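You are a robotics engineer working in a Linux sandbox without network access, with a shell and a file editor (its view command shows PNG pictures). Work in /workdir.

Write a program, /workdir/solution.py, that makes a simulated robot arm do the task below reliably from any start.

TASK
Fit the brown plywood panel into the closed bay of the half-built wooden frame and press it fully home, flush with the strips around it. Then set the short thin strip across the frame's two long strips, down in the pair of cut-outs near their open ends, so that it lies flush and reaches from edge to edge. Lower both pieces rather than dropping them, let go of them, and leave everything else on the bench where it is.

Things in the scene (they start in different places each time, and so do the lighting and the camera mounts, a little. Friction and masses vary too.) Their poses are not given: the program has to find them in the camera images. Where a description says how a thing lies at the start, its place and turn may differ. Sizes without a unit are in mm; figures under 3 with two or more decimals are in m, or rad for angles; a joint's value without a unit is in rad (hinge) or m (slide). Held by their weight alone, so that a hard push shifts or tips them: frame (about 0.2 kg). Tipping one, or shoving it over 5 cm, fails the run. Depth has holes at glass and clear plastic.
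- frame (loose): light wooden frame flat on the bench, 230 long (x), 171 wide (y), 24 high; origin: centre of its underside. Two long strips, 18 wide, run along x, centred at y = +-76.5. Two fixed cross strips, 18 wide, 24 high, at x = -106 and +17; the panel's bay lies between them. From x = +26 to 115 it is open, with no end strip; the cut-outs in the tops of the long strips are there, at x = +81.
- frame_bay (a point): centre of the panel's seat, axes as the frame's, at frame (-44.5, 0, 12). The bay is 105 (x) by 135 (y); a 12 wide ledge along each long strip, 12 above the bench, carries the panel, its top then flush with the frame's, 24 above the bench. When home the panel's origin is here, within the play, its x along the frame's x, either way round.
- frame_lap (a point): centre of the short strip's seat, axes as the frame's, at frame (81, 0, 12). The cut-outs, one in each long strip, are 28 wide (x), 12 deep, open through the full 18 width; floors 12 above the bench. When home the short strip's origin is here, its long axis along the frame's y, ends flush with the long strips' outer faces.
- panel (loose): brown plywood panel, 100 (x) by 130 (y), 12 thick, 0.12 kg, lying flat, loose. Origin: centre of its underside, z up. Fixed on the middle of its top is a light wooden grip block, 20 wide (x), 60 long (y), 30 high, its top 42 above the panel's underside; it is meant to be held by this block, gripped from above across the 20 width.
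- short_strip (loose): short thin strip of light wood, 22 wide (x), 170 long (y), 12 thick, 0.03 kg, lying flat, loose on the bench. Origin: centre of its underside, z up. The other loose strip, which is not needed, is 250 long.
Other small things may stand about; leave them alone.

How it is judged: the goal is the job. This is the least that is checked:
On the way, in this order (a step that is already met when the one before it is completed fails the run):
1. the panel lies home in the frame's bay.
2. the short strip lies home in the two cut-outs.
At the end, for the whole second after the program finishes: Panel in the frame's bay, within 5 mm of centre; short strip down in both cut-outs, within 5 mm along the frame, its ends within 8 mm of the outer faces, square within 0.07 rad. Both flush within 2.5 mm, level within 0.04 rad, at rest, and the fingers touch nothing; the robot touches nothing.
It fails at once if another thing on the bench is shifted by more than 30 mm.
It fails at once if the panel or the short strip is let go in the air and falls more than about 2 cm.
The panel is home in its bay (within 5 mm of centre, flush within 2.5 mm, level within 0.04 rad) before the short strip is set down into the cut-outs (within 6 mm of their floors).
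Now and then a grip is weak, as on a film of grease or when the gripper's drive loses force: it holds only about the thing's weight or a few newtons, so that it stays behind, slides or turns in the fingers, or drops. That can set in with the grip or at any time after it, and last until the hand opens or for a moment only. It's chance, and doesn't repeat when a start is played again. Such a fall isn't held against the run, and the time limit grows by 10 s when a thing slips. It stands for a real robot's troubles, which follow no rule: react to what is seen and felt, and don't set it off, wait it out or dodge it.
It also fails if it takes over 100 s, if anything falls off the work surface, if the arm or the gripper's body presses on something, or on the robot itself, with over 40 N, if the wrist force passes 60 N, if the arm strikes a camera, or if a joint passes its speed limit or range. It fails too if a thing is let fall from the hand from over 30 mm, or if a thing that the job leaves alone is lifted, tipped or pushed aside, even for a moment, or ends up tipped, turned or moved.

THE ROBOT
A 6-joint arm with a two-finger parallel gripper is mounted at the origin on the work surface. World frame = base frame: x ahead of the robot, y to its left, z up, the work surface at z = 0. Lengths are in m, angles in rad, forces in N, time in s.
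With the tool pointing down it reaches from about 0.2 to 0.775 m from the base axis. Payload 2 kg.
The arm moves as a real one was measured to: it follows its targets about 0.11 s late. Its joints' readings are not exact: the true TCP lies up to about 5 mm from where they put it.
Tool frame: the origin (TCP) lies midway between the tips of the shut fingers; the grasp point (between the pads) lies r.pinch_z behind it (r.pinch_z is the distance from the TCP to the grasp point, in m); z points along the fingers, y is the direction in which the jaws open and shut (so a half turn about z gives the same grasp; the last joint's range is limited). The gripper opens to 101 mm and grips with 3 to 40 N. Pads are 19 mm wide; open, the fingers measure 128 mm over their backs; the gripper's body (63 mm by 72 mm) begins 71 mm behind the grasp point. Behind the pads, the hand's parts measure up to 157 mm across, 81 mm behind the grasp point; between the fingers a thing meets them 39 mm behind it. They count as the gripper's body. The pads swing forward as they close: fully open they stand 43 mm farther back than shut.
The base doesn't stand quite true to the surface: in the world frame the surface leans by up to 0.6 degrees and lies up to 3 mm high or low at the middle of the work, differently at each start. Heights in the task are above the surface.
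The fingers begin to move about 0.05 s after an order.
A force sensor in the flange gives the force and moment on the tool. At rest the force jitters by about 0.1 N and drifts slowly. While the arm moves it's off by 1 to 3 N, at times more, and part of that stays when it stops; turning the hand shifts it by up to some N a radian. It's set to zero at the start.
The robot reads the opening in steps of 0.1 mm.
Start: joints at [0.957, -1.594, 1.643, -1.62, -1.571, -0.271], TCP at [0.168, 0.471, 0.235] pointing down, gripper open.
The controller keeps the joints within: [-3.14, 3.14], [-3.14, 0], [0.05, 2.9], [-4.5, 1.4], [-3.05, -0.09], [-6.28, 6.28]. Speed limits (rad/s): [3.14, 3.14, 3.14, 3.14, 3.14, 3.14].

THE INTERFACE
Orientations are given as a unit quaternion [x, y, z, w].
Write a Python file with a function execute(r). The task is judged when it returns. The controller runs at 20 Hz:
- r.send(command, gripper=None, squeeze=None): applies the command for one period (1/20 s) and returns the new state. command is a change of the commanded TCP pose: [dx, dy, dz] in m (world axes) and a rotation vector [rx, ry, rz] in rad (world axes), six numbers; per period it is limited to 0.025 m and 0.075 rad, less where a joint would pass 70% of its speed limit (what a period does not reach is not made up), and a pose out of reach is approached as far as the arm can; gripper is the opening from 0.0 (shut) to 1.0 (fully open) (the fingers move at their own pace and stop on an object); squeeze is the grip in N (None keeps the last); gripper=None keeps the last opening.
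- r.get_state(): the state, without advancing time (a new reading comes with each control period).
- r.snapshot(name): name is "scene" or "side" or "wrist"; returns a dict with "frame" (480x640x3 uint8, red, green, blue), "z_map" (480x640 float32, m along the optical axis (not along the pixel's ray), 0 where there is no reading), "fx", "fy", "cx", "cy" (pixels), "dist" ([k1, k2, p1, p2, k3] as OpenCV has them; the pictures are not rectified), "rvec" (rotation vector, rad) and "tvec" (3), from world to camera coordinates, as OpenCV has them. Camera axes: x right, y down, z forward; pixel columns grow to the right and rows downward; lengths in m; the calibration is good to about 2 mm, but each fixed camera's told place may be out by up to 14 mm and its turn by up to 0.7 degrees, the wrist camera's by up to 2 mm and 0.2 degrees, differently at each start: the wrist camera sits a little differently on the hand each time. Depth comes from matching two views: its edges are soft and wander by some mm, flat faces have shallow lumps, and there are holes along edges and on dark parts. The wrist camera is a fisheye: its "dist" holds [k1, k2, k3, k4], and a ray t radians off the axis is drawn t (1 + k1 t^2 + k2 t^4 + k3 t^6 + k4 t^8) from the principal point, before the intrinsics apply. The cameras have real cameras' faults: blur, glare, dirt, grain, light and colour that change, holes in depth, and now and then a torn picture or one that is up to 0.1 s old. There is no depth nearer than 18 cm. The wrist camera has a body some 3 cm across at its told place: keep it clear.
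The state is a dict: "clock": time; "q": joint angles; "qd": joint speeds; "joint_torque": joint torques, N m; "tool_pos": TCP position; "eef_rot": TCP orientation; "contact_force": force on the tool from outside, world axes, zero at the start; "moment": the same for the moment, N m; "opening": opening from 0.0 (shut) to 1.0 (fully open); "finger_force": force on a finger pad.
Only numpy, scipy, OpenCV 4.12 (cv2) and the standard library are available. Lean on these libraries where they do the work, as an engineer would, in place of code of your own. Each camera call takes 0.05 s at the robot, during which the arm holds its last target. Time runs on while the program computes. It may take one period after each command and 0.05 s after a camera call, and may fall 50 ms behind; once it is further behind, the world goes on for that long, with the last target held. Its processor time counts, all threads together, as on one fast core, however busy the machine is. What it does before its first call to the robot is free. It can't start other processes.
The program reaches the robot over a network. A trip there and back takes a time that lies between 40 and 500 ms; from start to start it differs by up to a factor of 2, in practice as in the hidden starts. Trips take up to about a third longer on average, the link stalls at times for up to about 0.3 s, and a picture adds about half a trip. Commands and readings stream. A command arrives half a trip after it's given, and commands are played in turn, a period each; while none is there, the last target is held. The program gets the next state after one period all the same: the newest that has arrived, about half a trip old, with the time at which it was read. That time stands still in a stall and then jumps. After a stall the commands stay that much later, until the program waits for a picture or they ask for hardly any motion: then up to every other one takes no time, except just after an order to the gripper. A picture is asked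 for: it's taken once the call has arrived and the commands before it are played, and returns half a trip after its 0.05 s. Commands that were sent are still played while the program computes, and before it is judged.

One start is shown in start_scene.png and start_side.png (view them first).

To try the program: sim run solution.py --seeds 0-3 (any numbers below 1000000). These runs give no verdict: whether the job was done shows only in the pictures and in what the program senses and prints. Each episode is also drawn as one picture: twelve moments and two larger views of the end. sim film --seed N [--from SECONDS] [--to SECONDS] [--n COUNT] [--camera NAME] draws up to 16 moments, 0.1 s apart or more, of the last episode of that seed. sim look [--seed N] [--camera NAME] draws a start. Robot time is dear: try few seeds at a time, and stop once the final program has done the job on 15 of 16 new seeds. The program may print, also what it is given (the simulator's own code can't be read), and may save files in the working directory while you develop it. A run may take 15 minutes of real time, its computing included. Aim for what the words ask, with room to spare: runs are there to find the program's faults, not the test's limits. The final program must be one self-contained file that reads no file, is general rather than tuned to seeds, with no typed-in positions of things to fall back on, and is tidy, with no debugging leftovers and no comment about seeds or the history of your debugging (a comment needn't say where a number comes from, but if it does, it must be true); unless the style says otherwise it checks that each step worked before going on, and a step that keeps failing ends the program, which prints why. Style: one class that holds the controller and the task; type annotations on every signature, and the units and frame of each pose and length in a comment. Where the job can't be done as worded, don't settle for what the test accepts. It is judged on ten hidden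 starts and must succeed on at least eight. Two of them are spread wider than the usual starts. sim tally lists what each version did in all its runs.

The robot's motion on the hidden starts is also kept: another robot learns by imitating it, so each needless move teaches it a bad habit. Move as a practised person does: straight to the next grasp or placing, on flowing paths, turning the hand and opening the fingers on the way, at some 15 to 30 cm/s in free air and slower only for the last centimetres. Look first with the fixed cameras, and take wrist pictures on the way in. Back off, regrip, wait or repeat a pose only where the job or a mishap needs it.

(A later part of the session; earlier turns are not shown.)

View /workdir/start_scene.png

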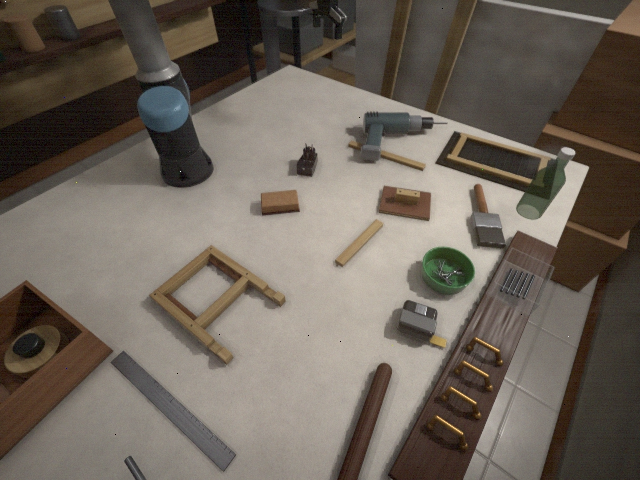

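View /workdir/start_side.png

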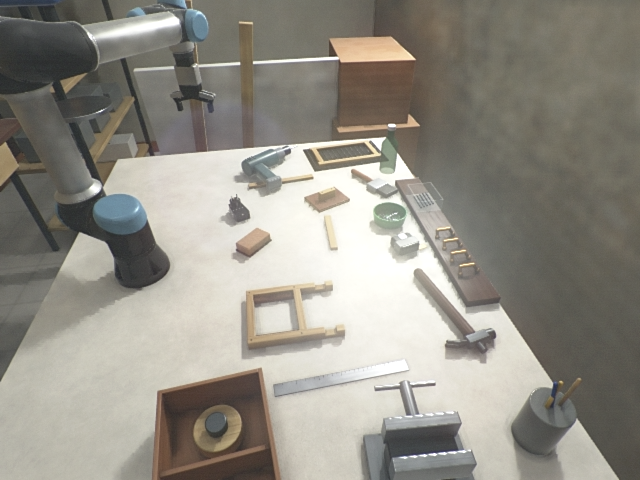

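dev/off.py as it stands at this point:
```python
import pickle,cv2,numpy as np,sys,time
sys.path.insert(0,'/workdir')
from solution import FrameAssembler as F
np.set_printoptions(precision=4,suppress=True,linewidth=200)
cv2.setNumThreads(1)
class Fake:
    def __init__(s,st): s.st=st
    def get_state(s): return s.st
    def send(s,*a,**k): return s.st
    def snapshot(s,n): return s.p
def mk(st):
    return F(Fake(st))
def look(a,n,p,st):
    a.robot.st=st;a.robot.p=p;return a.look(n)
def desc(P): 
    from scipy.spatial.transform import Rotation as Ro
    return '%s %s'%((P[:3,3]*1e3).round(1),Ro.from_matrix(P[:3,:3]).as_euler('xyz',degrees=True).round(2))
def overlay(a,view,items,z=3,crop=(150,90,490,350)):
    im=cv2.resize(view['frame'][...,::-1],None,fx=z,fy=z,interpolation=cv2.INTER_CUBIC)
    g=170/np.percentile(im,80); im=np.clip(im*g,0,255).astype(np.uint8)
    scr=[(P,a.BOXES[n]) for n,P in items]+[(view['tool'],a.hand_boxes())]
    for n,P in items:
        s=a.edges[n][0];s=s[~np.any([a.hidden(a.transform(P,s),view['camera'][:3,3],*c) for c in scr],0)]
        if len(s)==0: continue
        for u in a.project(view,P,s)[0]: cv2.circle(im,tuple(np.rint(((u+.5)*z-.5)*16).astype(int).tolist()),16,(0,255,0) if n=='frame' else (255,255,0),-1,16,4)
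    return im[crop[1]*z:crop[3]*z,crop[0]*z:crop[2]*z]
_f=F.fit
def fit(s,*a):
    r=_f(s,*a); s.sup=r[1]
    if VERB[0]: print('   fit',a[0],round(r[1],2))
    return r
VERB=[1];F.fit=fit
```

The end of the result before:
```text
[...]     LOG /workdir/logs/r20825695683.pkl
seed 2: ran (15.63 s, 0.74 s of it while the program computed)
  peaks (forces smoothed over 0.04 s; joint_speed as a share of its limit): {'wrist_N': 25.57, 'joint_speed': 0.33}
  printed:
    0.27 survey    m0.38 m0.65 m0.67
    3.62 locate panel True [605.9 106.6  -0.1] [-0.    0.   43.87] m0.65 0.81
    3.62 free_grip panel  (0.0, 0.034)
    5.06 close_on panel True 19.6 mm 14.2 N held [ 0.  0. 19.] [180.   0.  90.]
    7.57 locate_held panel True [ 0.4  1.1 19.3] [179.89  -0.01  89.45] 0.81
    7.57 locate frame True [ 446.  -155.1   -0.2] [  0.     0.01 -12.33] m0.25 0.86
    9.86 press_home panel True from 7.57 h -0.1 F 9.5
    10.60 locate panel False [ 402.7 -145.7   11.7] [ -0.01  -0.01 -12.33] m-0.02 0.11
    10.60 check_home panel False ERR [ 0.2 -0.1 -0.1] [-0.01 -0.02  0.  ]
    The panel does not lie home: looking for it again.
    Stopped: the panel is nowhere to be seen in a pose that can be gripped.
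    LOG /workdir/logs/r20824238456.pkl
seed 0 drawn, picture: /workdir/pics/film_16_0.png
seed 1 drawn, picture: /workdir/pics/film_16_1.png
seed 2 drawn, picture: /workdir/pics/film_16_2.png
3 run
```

```bash
cd /workdir; cat > dev/ov.py <<'E'
from off import *
ims=[]
for arg in sys.argv[1:]:
    f,*ks=arg.split(':');log,sn,ex=pickle.load(open(f,'rb'));a=mk(sn[0][2])
    for k in (map(int,ks[0].split(',')) if ks else range(len(sn))):
        if sn[k][0]!='wrist': continue
        v=look(a,*sn[k][:3]);it={}
        for kk,n,P,s in ex:
            if kk==k and s>it.get(n,(0,-1))[1]: it[n]=(P,s)
        im=overlay(a,v,[(n,P) for n,(P,s) in it.items()],z=2,crop=(140,80,460,360)).copy()
        cv2.putText(im,'%s %d %s'%(f[-8:-4],k,' '.join('%s %.2f'%(n,s) for n,(P,s) in it.items())),(5,20),0,.6,(0,0,255),2);ims.append(im)
while len(ims)%3: ims.append(ims[0]*0)
cv2.imwrite('dev/o.png',np.vstack([np.hstack(ims[i:i+3]) for i in range(0,len(ims),3)]))
E
cat > dev/tl.py <<'E'
import pickle,numpy as np,sys
np.set_printoptions(precision=1,suppress=True,linewidth=200)
log,sn,_=pickle.load(open(sys.argv[1],'rb'));t0,t1=map(float,sys.argv[2:4])
c=sn[0][2]['tool_pos'].copy()
for i,(d,g,s) in enumerate(log):
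    c+=d[:3]
    for n,p,st,k in sn:
        if k==i and t0<s['clock']<t1: print('   picture',n)
    if t0<s['clock']<t1: print('%.2f'%s['clock'],c*1e3,'v',d[:3]*2e4,'w %.2f'%(np.linalg.norm(d[3:])*20),'z %.1f'%(s['tool_pos'][2]*1e3),s['contact_force'],g and round(g,2),round(s['opening']*101,1),round(s['finger_force'],1))
E
python3 dev/ov.py $(grep LOG dev/last.log | awk '{print $2":1,2,3"}'); python3 dev/tl.py logs/r20826632264.pkl 3 10.5
```

View /workdir/dev/o.png

```text
3.01 [550. 175. 104.] v [0. 0. 0.] w 0.00 z 109.8 [ 4.3 -5.9 -0.5] None 38.0 0.0
3.04 [550. 175. 104.] v [0. 0. 0.] w 0.00 z 108.3 [ 6.4 -3.6  0.9] None 38.0 0.0
   picture wrist
3.64 [550. 175. 102.] v [ -0.4   0.3 -40. ] w 0.00 z 104.0 [ 5.1 -4.1  0. ] 0.3 38.0 0.0
3.69 [549.9 175.1  98. ] v [ -1.1   0.6 -80. ] w 0.02 z 104.0 [ 5.1 -4.  -0.1] None 38.0 0.0
3.74 [549.8 175.1  92. ] v [  -3.     0.7 -120. ] w 0.11 z 104.0 [ 4.9 -4.2  0.1] None 38.0 0.0
3.79 [549.5 175.1  85.4] v [  -5.9    0.2 -132.2] w 0.29 z 104.0 [ 5.2 -4.   0.1] None 38.0 0.0
3.83 [549.1 175.1  78.8] v [  -7.9   -0.2 -132.2] w 0.42 z 104.0 [ 4.8 -4.1  0. ] None 38.0 0.0
3.89 [548.7 175.1  72.2] v [  -8.1   -0.2 -132.2] w 0.43 z 104.0 [ 5.1 -3.9 -0.1] None 38.0 0.0
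3.94 [548.4 175.1  65.6] v [  -6.2    0.2 -132.2] w 0.31 z 104.0 [ 4.9 -3.8  0.1] None 38.0 0.0
3.99 [548.2 175.1  59. ] v [  -3.5    0.7 -132.2] w 0.14 z 103.2 [ 5.  -3.4  1.2] None 32.9 0.0
4.04 [548.1 175.2  52.3] v [  -1.6    1.  -132.2] w 0.02 z 101.0 [ 5.6 -3.7  1.2] None 30.1 0.0
4.10 [548.  175.2  43.9] v [  -1.7    1.4 -168.6] w 0.00 z 96.2 [ 6.1 -4.9  0.6] None 29.9 0.0
4.15 [548.  175.3  37.6] v [  -1.2    1.  -127. ] w 0.00 z 90.5 [ 5.9 -4.   0.1] None 29.9 0.0
4.19 [547.9 175.3  32.3] v [  -1.     0.9 -104.9] w 0.00 z 85.3 [ 6.2 -4.9  0.1] None 29.9 0.0
4.22 [547.9 175.4  28.4] v [ -0.8   0.6 -77.7] w 0.00 z 82.1 [ 6.8 -4.9  1. ] None 29.9 0.0
4.27 [547.9 175.4  25.7] v [ -0.5   0.5 -54.8] w 0.00 z 75.6 [ 5.9 -4.8 -0. ] None 29.9 0.0
4.35 [547.8 175.4  24. ] v [ -0.3   0.3 -33. ] w 0.00 z 64.6 [ 5.5 -5.  -1.6] None 29.9 0.0
4.39 [547.8 175.4  22.5] v [ -0.3   0.2 -30. ] w 0.00 z 59.0 [ 4.6 -2.9 -0.1] None 29.9 0.0
4.44 [547.8 175.4  21. ] v [ -0.3   0.2 -30. ] w 0.00 z 51.8 [ 5.9 -4.4 -0.1] None 29.9 0.0
4.49 [547.8 175.4  19.8] v [ -0.2   0.2 -25. ] w 0.00 z 44.7 [ 5.9 -3.1 -0.6] None 29.9 0.0
4.53 [547.8 175.4  19.8] v [0. 0. 0.] w 0.00 z 39.3 [ 5.9 -2.8 -1. ] 0.0 29.9 0.0
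4.58 [547.8 175.4  19.8] v [0. 0. 0.] w 0.00 z 33.9 [ 5.7 -3.8 -0.8] None 29.9 0.0
4.62 [547.8 175.4  19.8] v [0. 0. 0.] w 0.00 z 31.0 [ 4.6 -3.9 -0.6] None 29.9 0.0
4.67 [547.8 175.4  19.8] v [0. 0. 0.] w 0.00 z 27.7 [ 5.2 -4.1 -1.5] None 29.9 0.0
4.73 [547.8 175.4  19.8] v [0. 0. 0.] w 0.00 z 24.7 [ 5.8 -3.9  0.2] None 29.9 0.0
4.80 [547.8 175.4  19.8] v [0. 0. 0.] w 0.00 z 22.4 [ 5.  -3.6 -0.7] None 29.9 0.0
4.84 [547.8 175.4  19.8] v [0. 0. 0.] w 0.00 z 21.2 [ 5.5 -3.6 -0.2] None 29.9 0.0
4.89 [547.8 175.4  19.8] v [0. 0. 0.] w 0.00 z 20.3 [ 5.5 -3.5 -0.7] None 24.9 0.0
4.94 [547.8 175.4  19.8] v [0. 0. 0.] w 0.00 z 20.0 [ 3.4 -2.8  4.6] None 19.6 11.8
4.99 [547.8 175.4  20. ] v [0.  0.  3.5] w 0.00 z 20.1 [ 3.8 -3.8  3.4] None 19.6 15.2
5.04 [547.8 175.4  21.1] v [ 0.   0.  23.4] w 0.00 z 20.1 [ 3.3 -3.9  3.8] None 19.6 15.2
5.09 [547.8 175.4  24.1] v [ 0.   0.  58.4] w 0.00 z 20.1 [ 3.6 -3.6  3.7] None 19.6 15.2
5.15 [547.8 175.4  29.1] v [ 0.   0.  99.9] w 0.00 z 20.1 [ 3.4 -3.6  3.7] None 19.6 15.2
5.19 [547.8 175.4  35.9] v [  0.    0.  137.6] w 0.00 z 20.1 [ 3.5 -3.7  3.7] None 19.6 15.2
5.23 [547.8 175.4  44.1] v [ -0.   -0.1 162.3] w 0.00 z 20.1 [ 3.5 -3.8  3.9] None 19.6 15.2
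5.28 [547.8 175.2  52.5] v [ -0.4  -5.3 168. ] w 0.02 z 20.1 [ 3.7 -3.7  3.5] None 19.6 15.2
5.34 [547.7 174.   60.1] v [ -1.6 -22.7 153.4] w 0.08 z 20.1 [ 5.6 -3.4 -0.8] None 19.6 14.6
5.40 [547.5 171.5  66.2] v [ -3.7 -50.9 122. ] w 0.18 z 20.6 [ 4.9 -3.3 -3.4] None 19.5 14.4
5.45 [547.2 167.1  70.3] v [ -6.4 -87.4  81.6] w 0.31 z 22.2 [ 5.1 -4.  -2.6] None 19.5 14.4
5.48 [546.7 160.7  72.4] v [  -9.3 -128.5   42.3] w 0.45 z 24.3 [ 5.4 -4.1 -3.5] None 19.5 14.4
5.52 [546.1 152.2  73.1] v [ -12.4 -170.2   13.5] w 0.60 z 27.2 [ 4.8 -4.8 -2.3] None 19.5 14.4
5.59 [545.3 141.8  73.2] v [ -15.2 -208.4    2.3] w 0.74 z 35.7 [ 4.  -3.1 -2.4] None 19.5 14.4
5.63 [544.5 129.8  73.3] v [ -17.4 -239.4    2. ] w 0.85 z 41.6 [ 4.3 -2.8 -2.8] None 19.5 14.4
5.68 [543.5 116.8  73.4] v [ -18.9 -260.1    2.1] w 0.92 z 49.4 [ 5.8 -3.2 -1.6] None 19.5 14.4
5.73 [542.6 103.4  73.5] v [ -19.5 -268.7    2.2] w 0.95 z 56.9 [ 6.3 -3.6  0.3] None 19.5 14.4
5.79 [541.6  89.9  73.6] v [ -19.6 -269.3    2.2] w 0.95 z 64.1 [ 6.  -3.3 -1. ] None 19.5 14.4
5.84 [540.6  76.4  73.7] v [ -19.6 -269.3    2.2] w 0.95 z 68.5 [ 6.6 -2.8 -1.6] None 19.5 14.4
5.90 [539.6  63.   73.9] v [ -19.6 -269.3    2.2] w 0.95 z 71.3 [ 4.5 -3.9 -0.2] None 19.5 14.4
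5.95 [538.6  49.5  74. ] v [ -19.6 -269.3    2.2] w 0.95 z 72.5 [ 6.8 -1.6 -0.8] None 19.5 14.4
5.98 [537.7  36.   74.1] v [ -19.6 -269.3    2.2] w 0.95 z 72.8 [ 5.8 -0.4 -0.7] None 19.5 14.4
6.03 [536.7  22.6  74.2] v [ -19.6 -269.3    2.2] w 0.95 z 73.1 [ 5.4 -1.6 -1.5] None 19.5 14.4
6.09 [535.7   9.1  74.3] v [ -19.6 -269.3    2.2] w 0.95 z 73.3 [ 5.3 -0.8 -2.6] None 19.5 14.4
6.14 [534.7  -4.3  74.4] v [ -19.6 -269.2    2.2] w 0.95 z 73.4 [ 3.4 -0.8 -0.9] None 19.5 14.4
6.20 [533.8 -17.6  74.5] v [ -19.2 -264.3    2.2] w 0.93 z 73.5 [ 3.7 -1.3 -1.3] None 19.5 14.4
6.24 [532.9 -29.9  74.6] v [ -18.  -247.4    2. ] w 0.87 z 73.6 [ 1.8 -1.2 -1.8] None 19.5 14.4
6.30 [532.1 -40.9  74.7] v [ -16.  -219.5    1.8] w 0.77 z 73.8 [ 1.1 -2.2 -1.7] None 19.5 14.4
6.34 [531.4 -50.1  74.8] v [ -13.3 -183.3    1.5] w 0.65 z 73.8 [ 1.9 -1.  -1.3] None 19.5 14.4
6.39 [530.9 -57.2  74.8] v [ -10.4 -142.3    1.2] w 0.50 z 74.0 [ 2.2 -1.  -2.6] None 19.5 14.4
6.43 [530.5 -62.2  74.9] v [  -7.3 -100.5    0.8] w 0.35 z 74.1 [ 1.4 -0.4 -3. ] None 19.5 14.4
6.49 [530.3 -65.3  74.9] v [ -4.5 -62.1   0.5] w 0.22 z 74.2 [-0.3 -0.1 -3.4] None 19.5 14.4
6.54 [530.2 -66.9  74.9] v [ -2.2 -30.8   0.3] w 0.11 z 74.3 [-0.4 -1.2 -1.6] None 19.5 14.4
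6.59 [530.1 -67.4  74.9] v [-0.7 -9.7  0.1] w 0.03 z 74.4 [ 0.1 -1.2 -2.8] None 19.5 14.4
6.63 [530.1 -67.4  74.9] v [-0.1 -0.7  0. ] w 0.00 z 74.5 [ 0.2 -0.1 -2.1] None 19.5 14.4
6.65 [530.1 -67.4  74.9] v [0. 0. 0.] w 0.00 z 74.5 [ 1.8 -1.  -2.3] None 19.5 14.4
6.71 [530.1 -67.4  74.9] v [0. 0. 0.] w 0.00 z 74.6 [ 1.5 -0.3 -0.8] None 19.5 14.4
   picture wrist
7.47 [530.1 -67.4  72.9] v [ -0.4   0.1 -40. ] w 0.00 z 74.8 [-1.2  0.5 -2.1] None 19.5 14.4
7.52 [530.2 -67.4  68.9] v [  0.9  -1.3 -80. ] w 0.04 z 74.8 [-1.2  0.7 -2.2] None 19.5 14.4
7.59 [530.5 -67.8  62.9] v [   7.8   -8.  -120.1] w 0.19 z 74.8 [-1.2  0.8 -2.2] None 19.5 14.4
7.64 [531.1 -68.4  56.9] v [  10.4  -10.5 -121.3] w 0.24 z 74.8 [-1.1  0.9 -2.1] None 19.5 14.4
7.66 [531.2 -68.6  52.5] v [  3.7  -3.9 -86.7] w 0.09 z 74.8 [-1.1  1.  -2.2] None 19.5 14.4
7.73 [531.3 -68.6  49.2] v [  0.2  -0.5 -66.2] w 0.02 z 74.8 [-1.2  1.  -1.9] None 19.5 14.4
7.78 [531.2 -68.6  47.2] v [ -0.4   0.2 -40.4] w 0.00 z 74.4 [-0.8  1.4 -1.9] None 19.5 14.4
7.83 [531.2 -68.6  45.8] v [ -0.3   0.1 -27.4] w 0.00 z 73.1 [-0.9  0.7 -1.2] None 19.5 14.4
7.86 [531.2 -68.6  44.9] v [ -0.2   0.1 -18. ] w 0.00 z 71.4 [-0.1  0.4  0.1] None 19.5 14.4
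7.92 [531.2 -68.6  44. ] v [ -0.2   0.1 -18. ] w 0.00 z 66.4 [-1.2  1.1 -1.8] None 19.5 14.4
7.97 [531.2 -68.6  43.1] v [ -0.2   0.1 -18. ] w 0.00 z 62.4 [-1.6 -0.1 -1.2] None 19.5 14.4
8.03 [531.2 -68.6  42.2] v [ -0.2   0.1 -18. ] w 0.00 z 57.1 [-0.8  0.  -2.2] None 19.5 14.4
8.08 [531.2 -68.6  41.3] v [ -0.2   0.1 -18. ] w 0.00 z 53.0 [-0.8  1.2 -2. ] None 19.5 14.4
8.12 [531.2 -68.6  40.4] v [ -0.2   0.1 -18. ] w 0.00 z 50.8 [-1.5  0.5 -1.8] None 19.5 14.4
8.17 [531.2 -68.6  39.5] v [ -0.2   0.1 -18. ] w 0.00 z 48.2 [-1.8  0.2 -1.9] None 19.5 14.4
8.23 [531.1 -68.5  38.6] v [ -0.2   0.1 -18. ] w 0.00 z 46.0 [-1.7 -0.  -1. ] None 19.5 14.4
8.28 [531.1 -68.5  37.7] v [ -0.2   0.1 -18. ] w 0.00 z 44.9 [-1.5  0.4 -1.4] None 19.5 14.4
8.34 [531.1 -68.5  36.8] v [ -0.2   0.1 -18. ] w 0.00 z 43.8 [-1.8 -0.3 -0.2] None 19.5 14.4
8.37 [531.1 -68.5  36.8] v [0. 0. 0.] w 0.00 z 43.3 [-1.4 -0.7 -1.4] None 19.5 14.4
8.42 [531.1 -68.5  36.8] v [0. 0. 0.] w 0.00 z 42.4 [-1.9  0.2 -1.1] None 19.5 14.4
8.48 [531.1 -68.5  36.8] v [0. 0. 0.] w 0.00 z 41.2 [-1.  -0.  -1.1] None 19.5 14.4
8.53 [531.1 -68.5  35.9] v [ -0.2   0.1 -18. ] w 0.00 z 40.3 [-0.8  1.  -1.8] None 19.5 14.4
8.58 [531.1 -68.5  35. ] v [ -0.2   0.1 -18. ] w 0.00 z 39.4 [-1.1  0.7 -2. ] None 19.5 14.4
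8.62 [531.1 -68.5  34.1] v [ -0.2   0.1 -18. ] w 0.00 z 38.7 [-1.3 -0.5 -2.2] None 19.5 14.4
8.68 [531.1 -68.5  33.2] v [ -0.2   0.1 -18. ] w 0.00 z 37.7 [-1.5  0.1 -2.2] None 19.5 14.4
8.72 [531.1 -68.5  32.3] v [ -0.2   0.1 -18. ] w 0.00 z 37.1 [-0.9  0.3 -1.6] None 19.5 14.4
8.79 [531.1 -68.5  31.4] v [ -0.2   0.1 -18. ] w 0.00 z 36.8 [-0.9  0.4 -1.8] None 19.5 14.4
8.83 [531.1 -68.5  30.8] v [ -0.1   0.1 -12.1] w 0.00 z 36.7 [-1.2  0.5 -1.6] None 19.5 14.4
8.88 [531.1 -68.5  30.8] v [0. 0. 0.] w 0.00 z 36.4 [-1.2  0.6 -1.8] None 19.5 14.4
8.93 [531.1 -68.5  30.8] v [0. 0. 0.] w 0.00 z 35.8 [-1.3  0.3 -1. ] None 19.5 14.4
8.96 [531.1 -68.5  30.8] v [0. 0. 0.] w 0.00 z 35.3 [-1.6 -0.5 -1.5] None 19.5 14.4
9.03 [531.1 -68.5  30.8] v [0. 0. 0.] w 0.00 z 34.0 [-1.7 -0.7 -1. ] None 19.5 14.4
9.09 [531.1 -68.5  30.8] v [0. 0. 0.] w 0.00 z 33.0 [-2.2 -0.3 -1.4] None 19.5 14.4
9.12 [531.1 -68.5  30.8] v [0. 0. 0.] w 0.00 z 32.4 [-1.5  0.1 -1.2] None 19.5 14.4
9.18 [531.1 -68.5  30.8] v [0. 0. 0.] w 0.00 z 31.6 [-1.3  0.3 -1.3] None 19.5 14.4
9.24 [531.1 -68.5  30.6] v [-0.1  0.  -5. ] w 0.00 z 31.0 [-1.8 -0.1  0.1] None 19.6 14.6
9.29 [531.1 -68.5  30.3] v [-0.1  0.  -5. ] w 0.00 z 30.9 [-1.5  0.1  1.4] None 19.6 14.8
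9.31 [531.1 -68.5  30.1] v [-0.1  0.  -5. ] w 0.00 z 30.9 [-2.  -0.1  1.7] None 19.6 14.8
9.35 [531.1 -68.5  29.8] v [-0.1  0.  -5. ] w 0.00 z 30.9 [-1.7  0.2  1.7] None 19.6 14.8
9.43 [531.1 -68.5  29.6] v [-0.1  0.  -5. ] w 0.00 z 30.9 [-1.9  0.3  1.7] None 19.6 14.8
9.45 [531.  -68.5  29.3] v [-0.   0.  -4.4] w 0.00 z 30.9 [-1.8  0.3  1.5] None 19.6 14.8
9.53 [531.  -68.5  29.4] v [ 0.  -0.   0.3] w 0.00 z 30.8 [-1.7  0.2  1.8] None 19.6 14.8
9.58 [531.  -68.5  29.3] v [-0.   0.  -0.6] w 0.00 z 30.8 [-2.8  0.6  4.9] None 19.6 15.2
9.64 [531.  -68.5  29.3] v [0. 0. 0.] w 0.00 z 30.8 [-3.5  0.5  8.8] 0.38 19.6 15.7
9.68 [531.  -68.5  29.3] v [0. 0. 0.] w 0.00 z 30.8 [-4.4  0.7 11.2] 0.38 19.6 16.0
9.72 [531.  -68.5  29.3] v [0. 0. 0.] w 0.00 z 30.7 [-5.1  0.8 12.4] 0.38 19.6 16.2
9.77 [531.  -68.5  29.3] v [0. 0. 0.] w 0.00 z 30.7 [-6.   1.2 15.8] 0.38 19.6 16.6
9.80 [531.  -68.5  29.3] v [0. 0. 0.] w 0.00 z 30.7 [-6.2  1.4 17.9] 0.38 19.6 16.9
9.89 [531.  -68.5  29.3] v [0. 0. 0.] w 0.00 z 30.6 [-8.   1.6 22.2] None 19.6 17.4
9.93 [531.  -68.5  29.3] v [0. 0. 0.] w 0.00 z 30.5 [-1.   0.2  0.9] None 20.8 0.0
```

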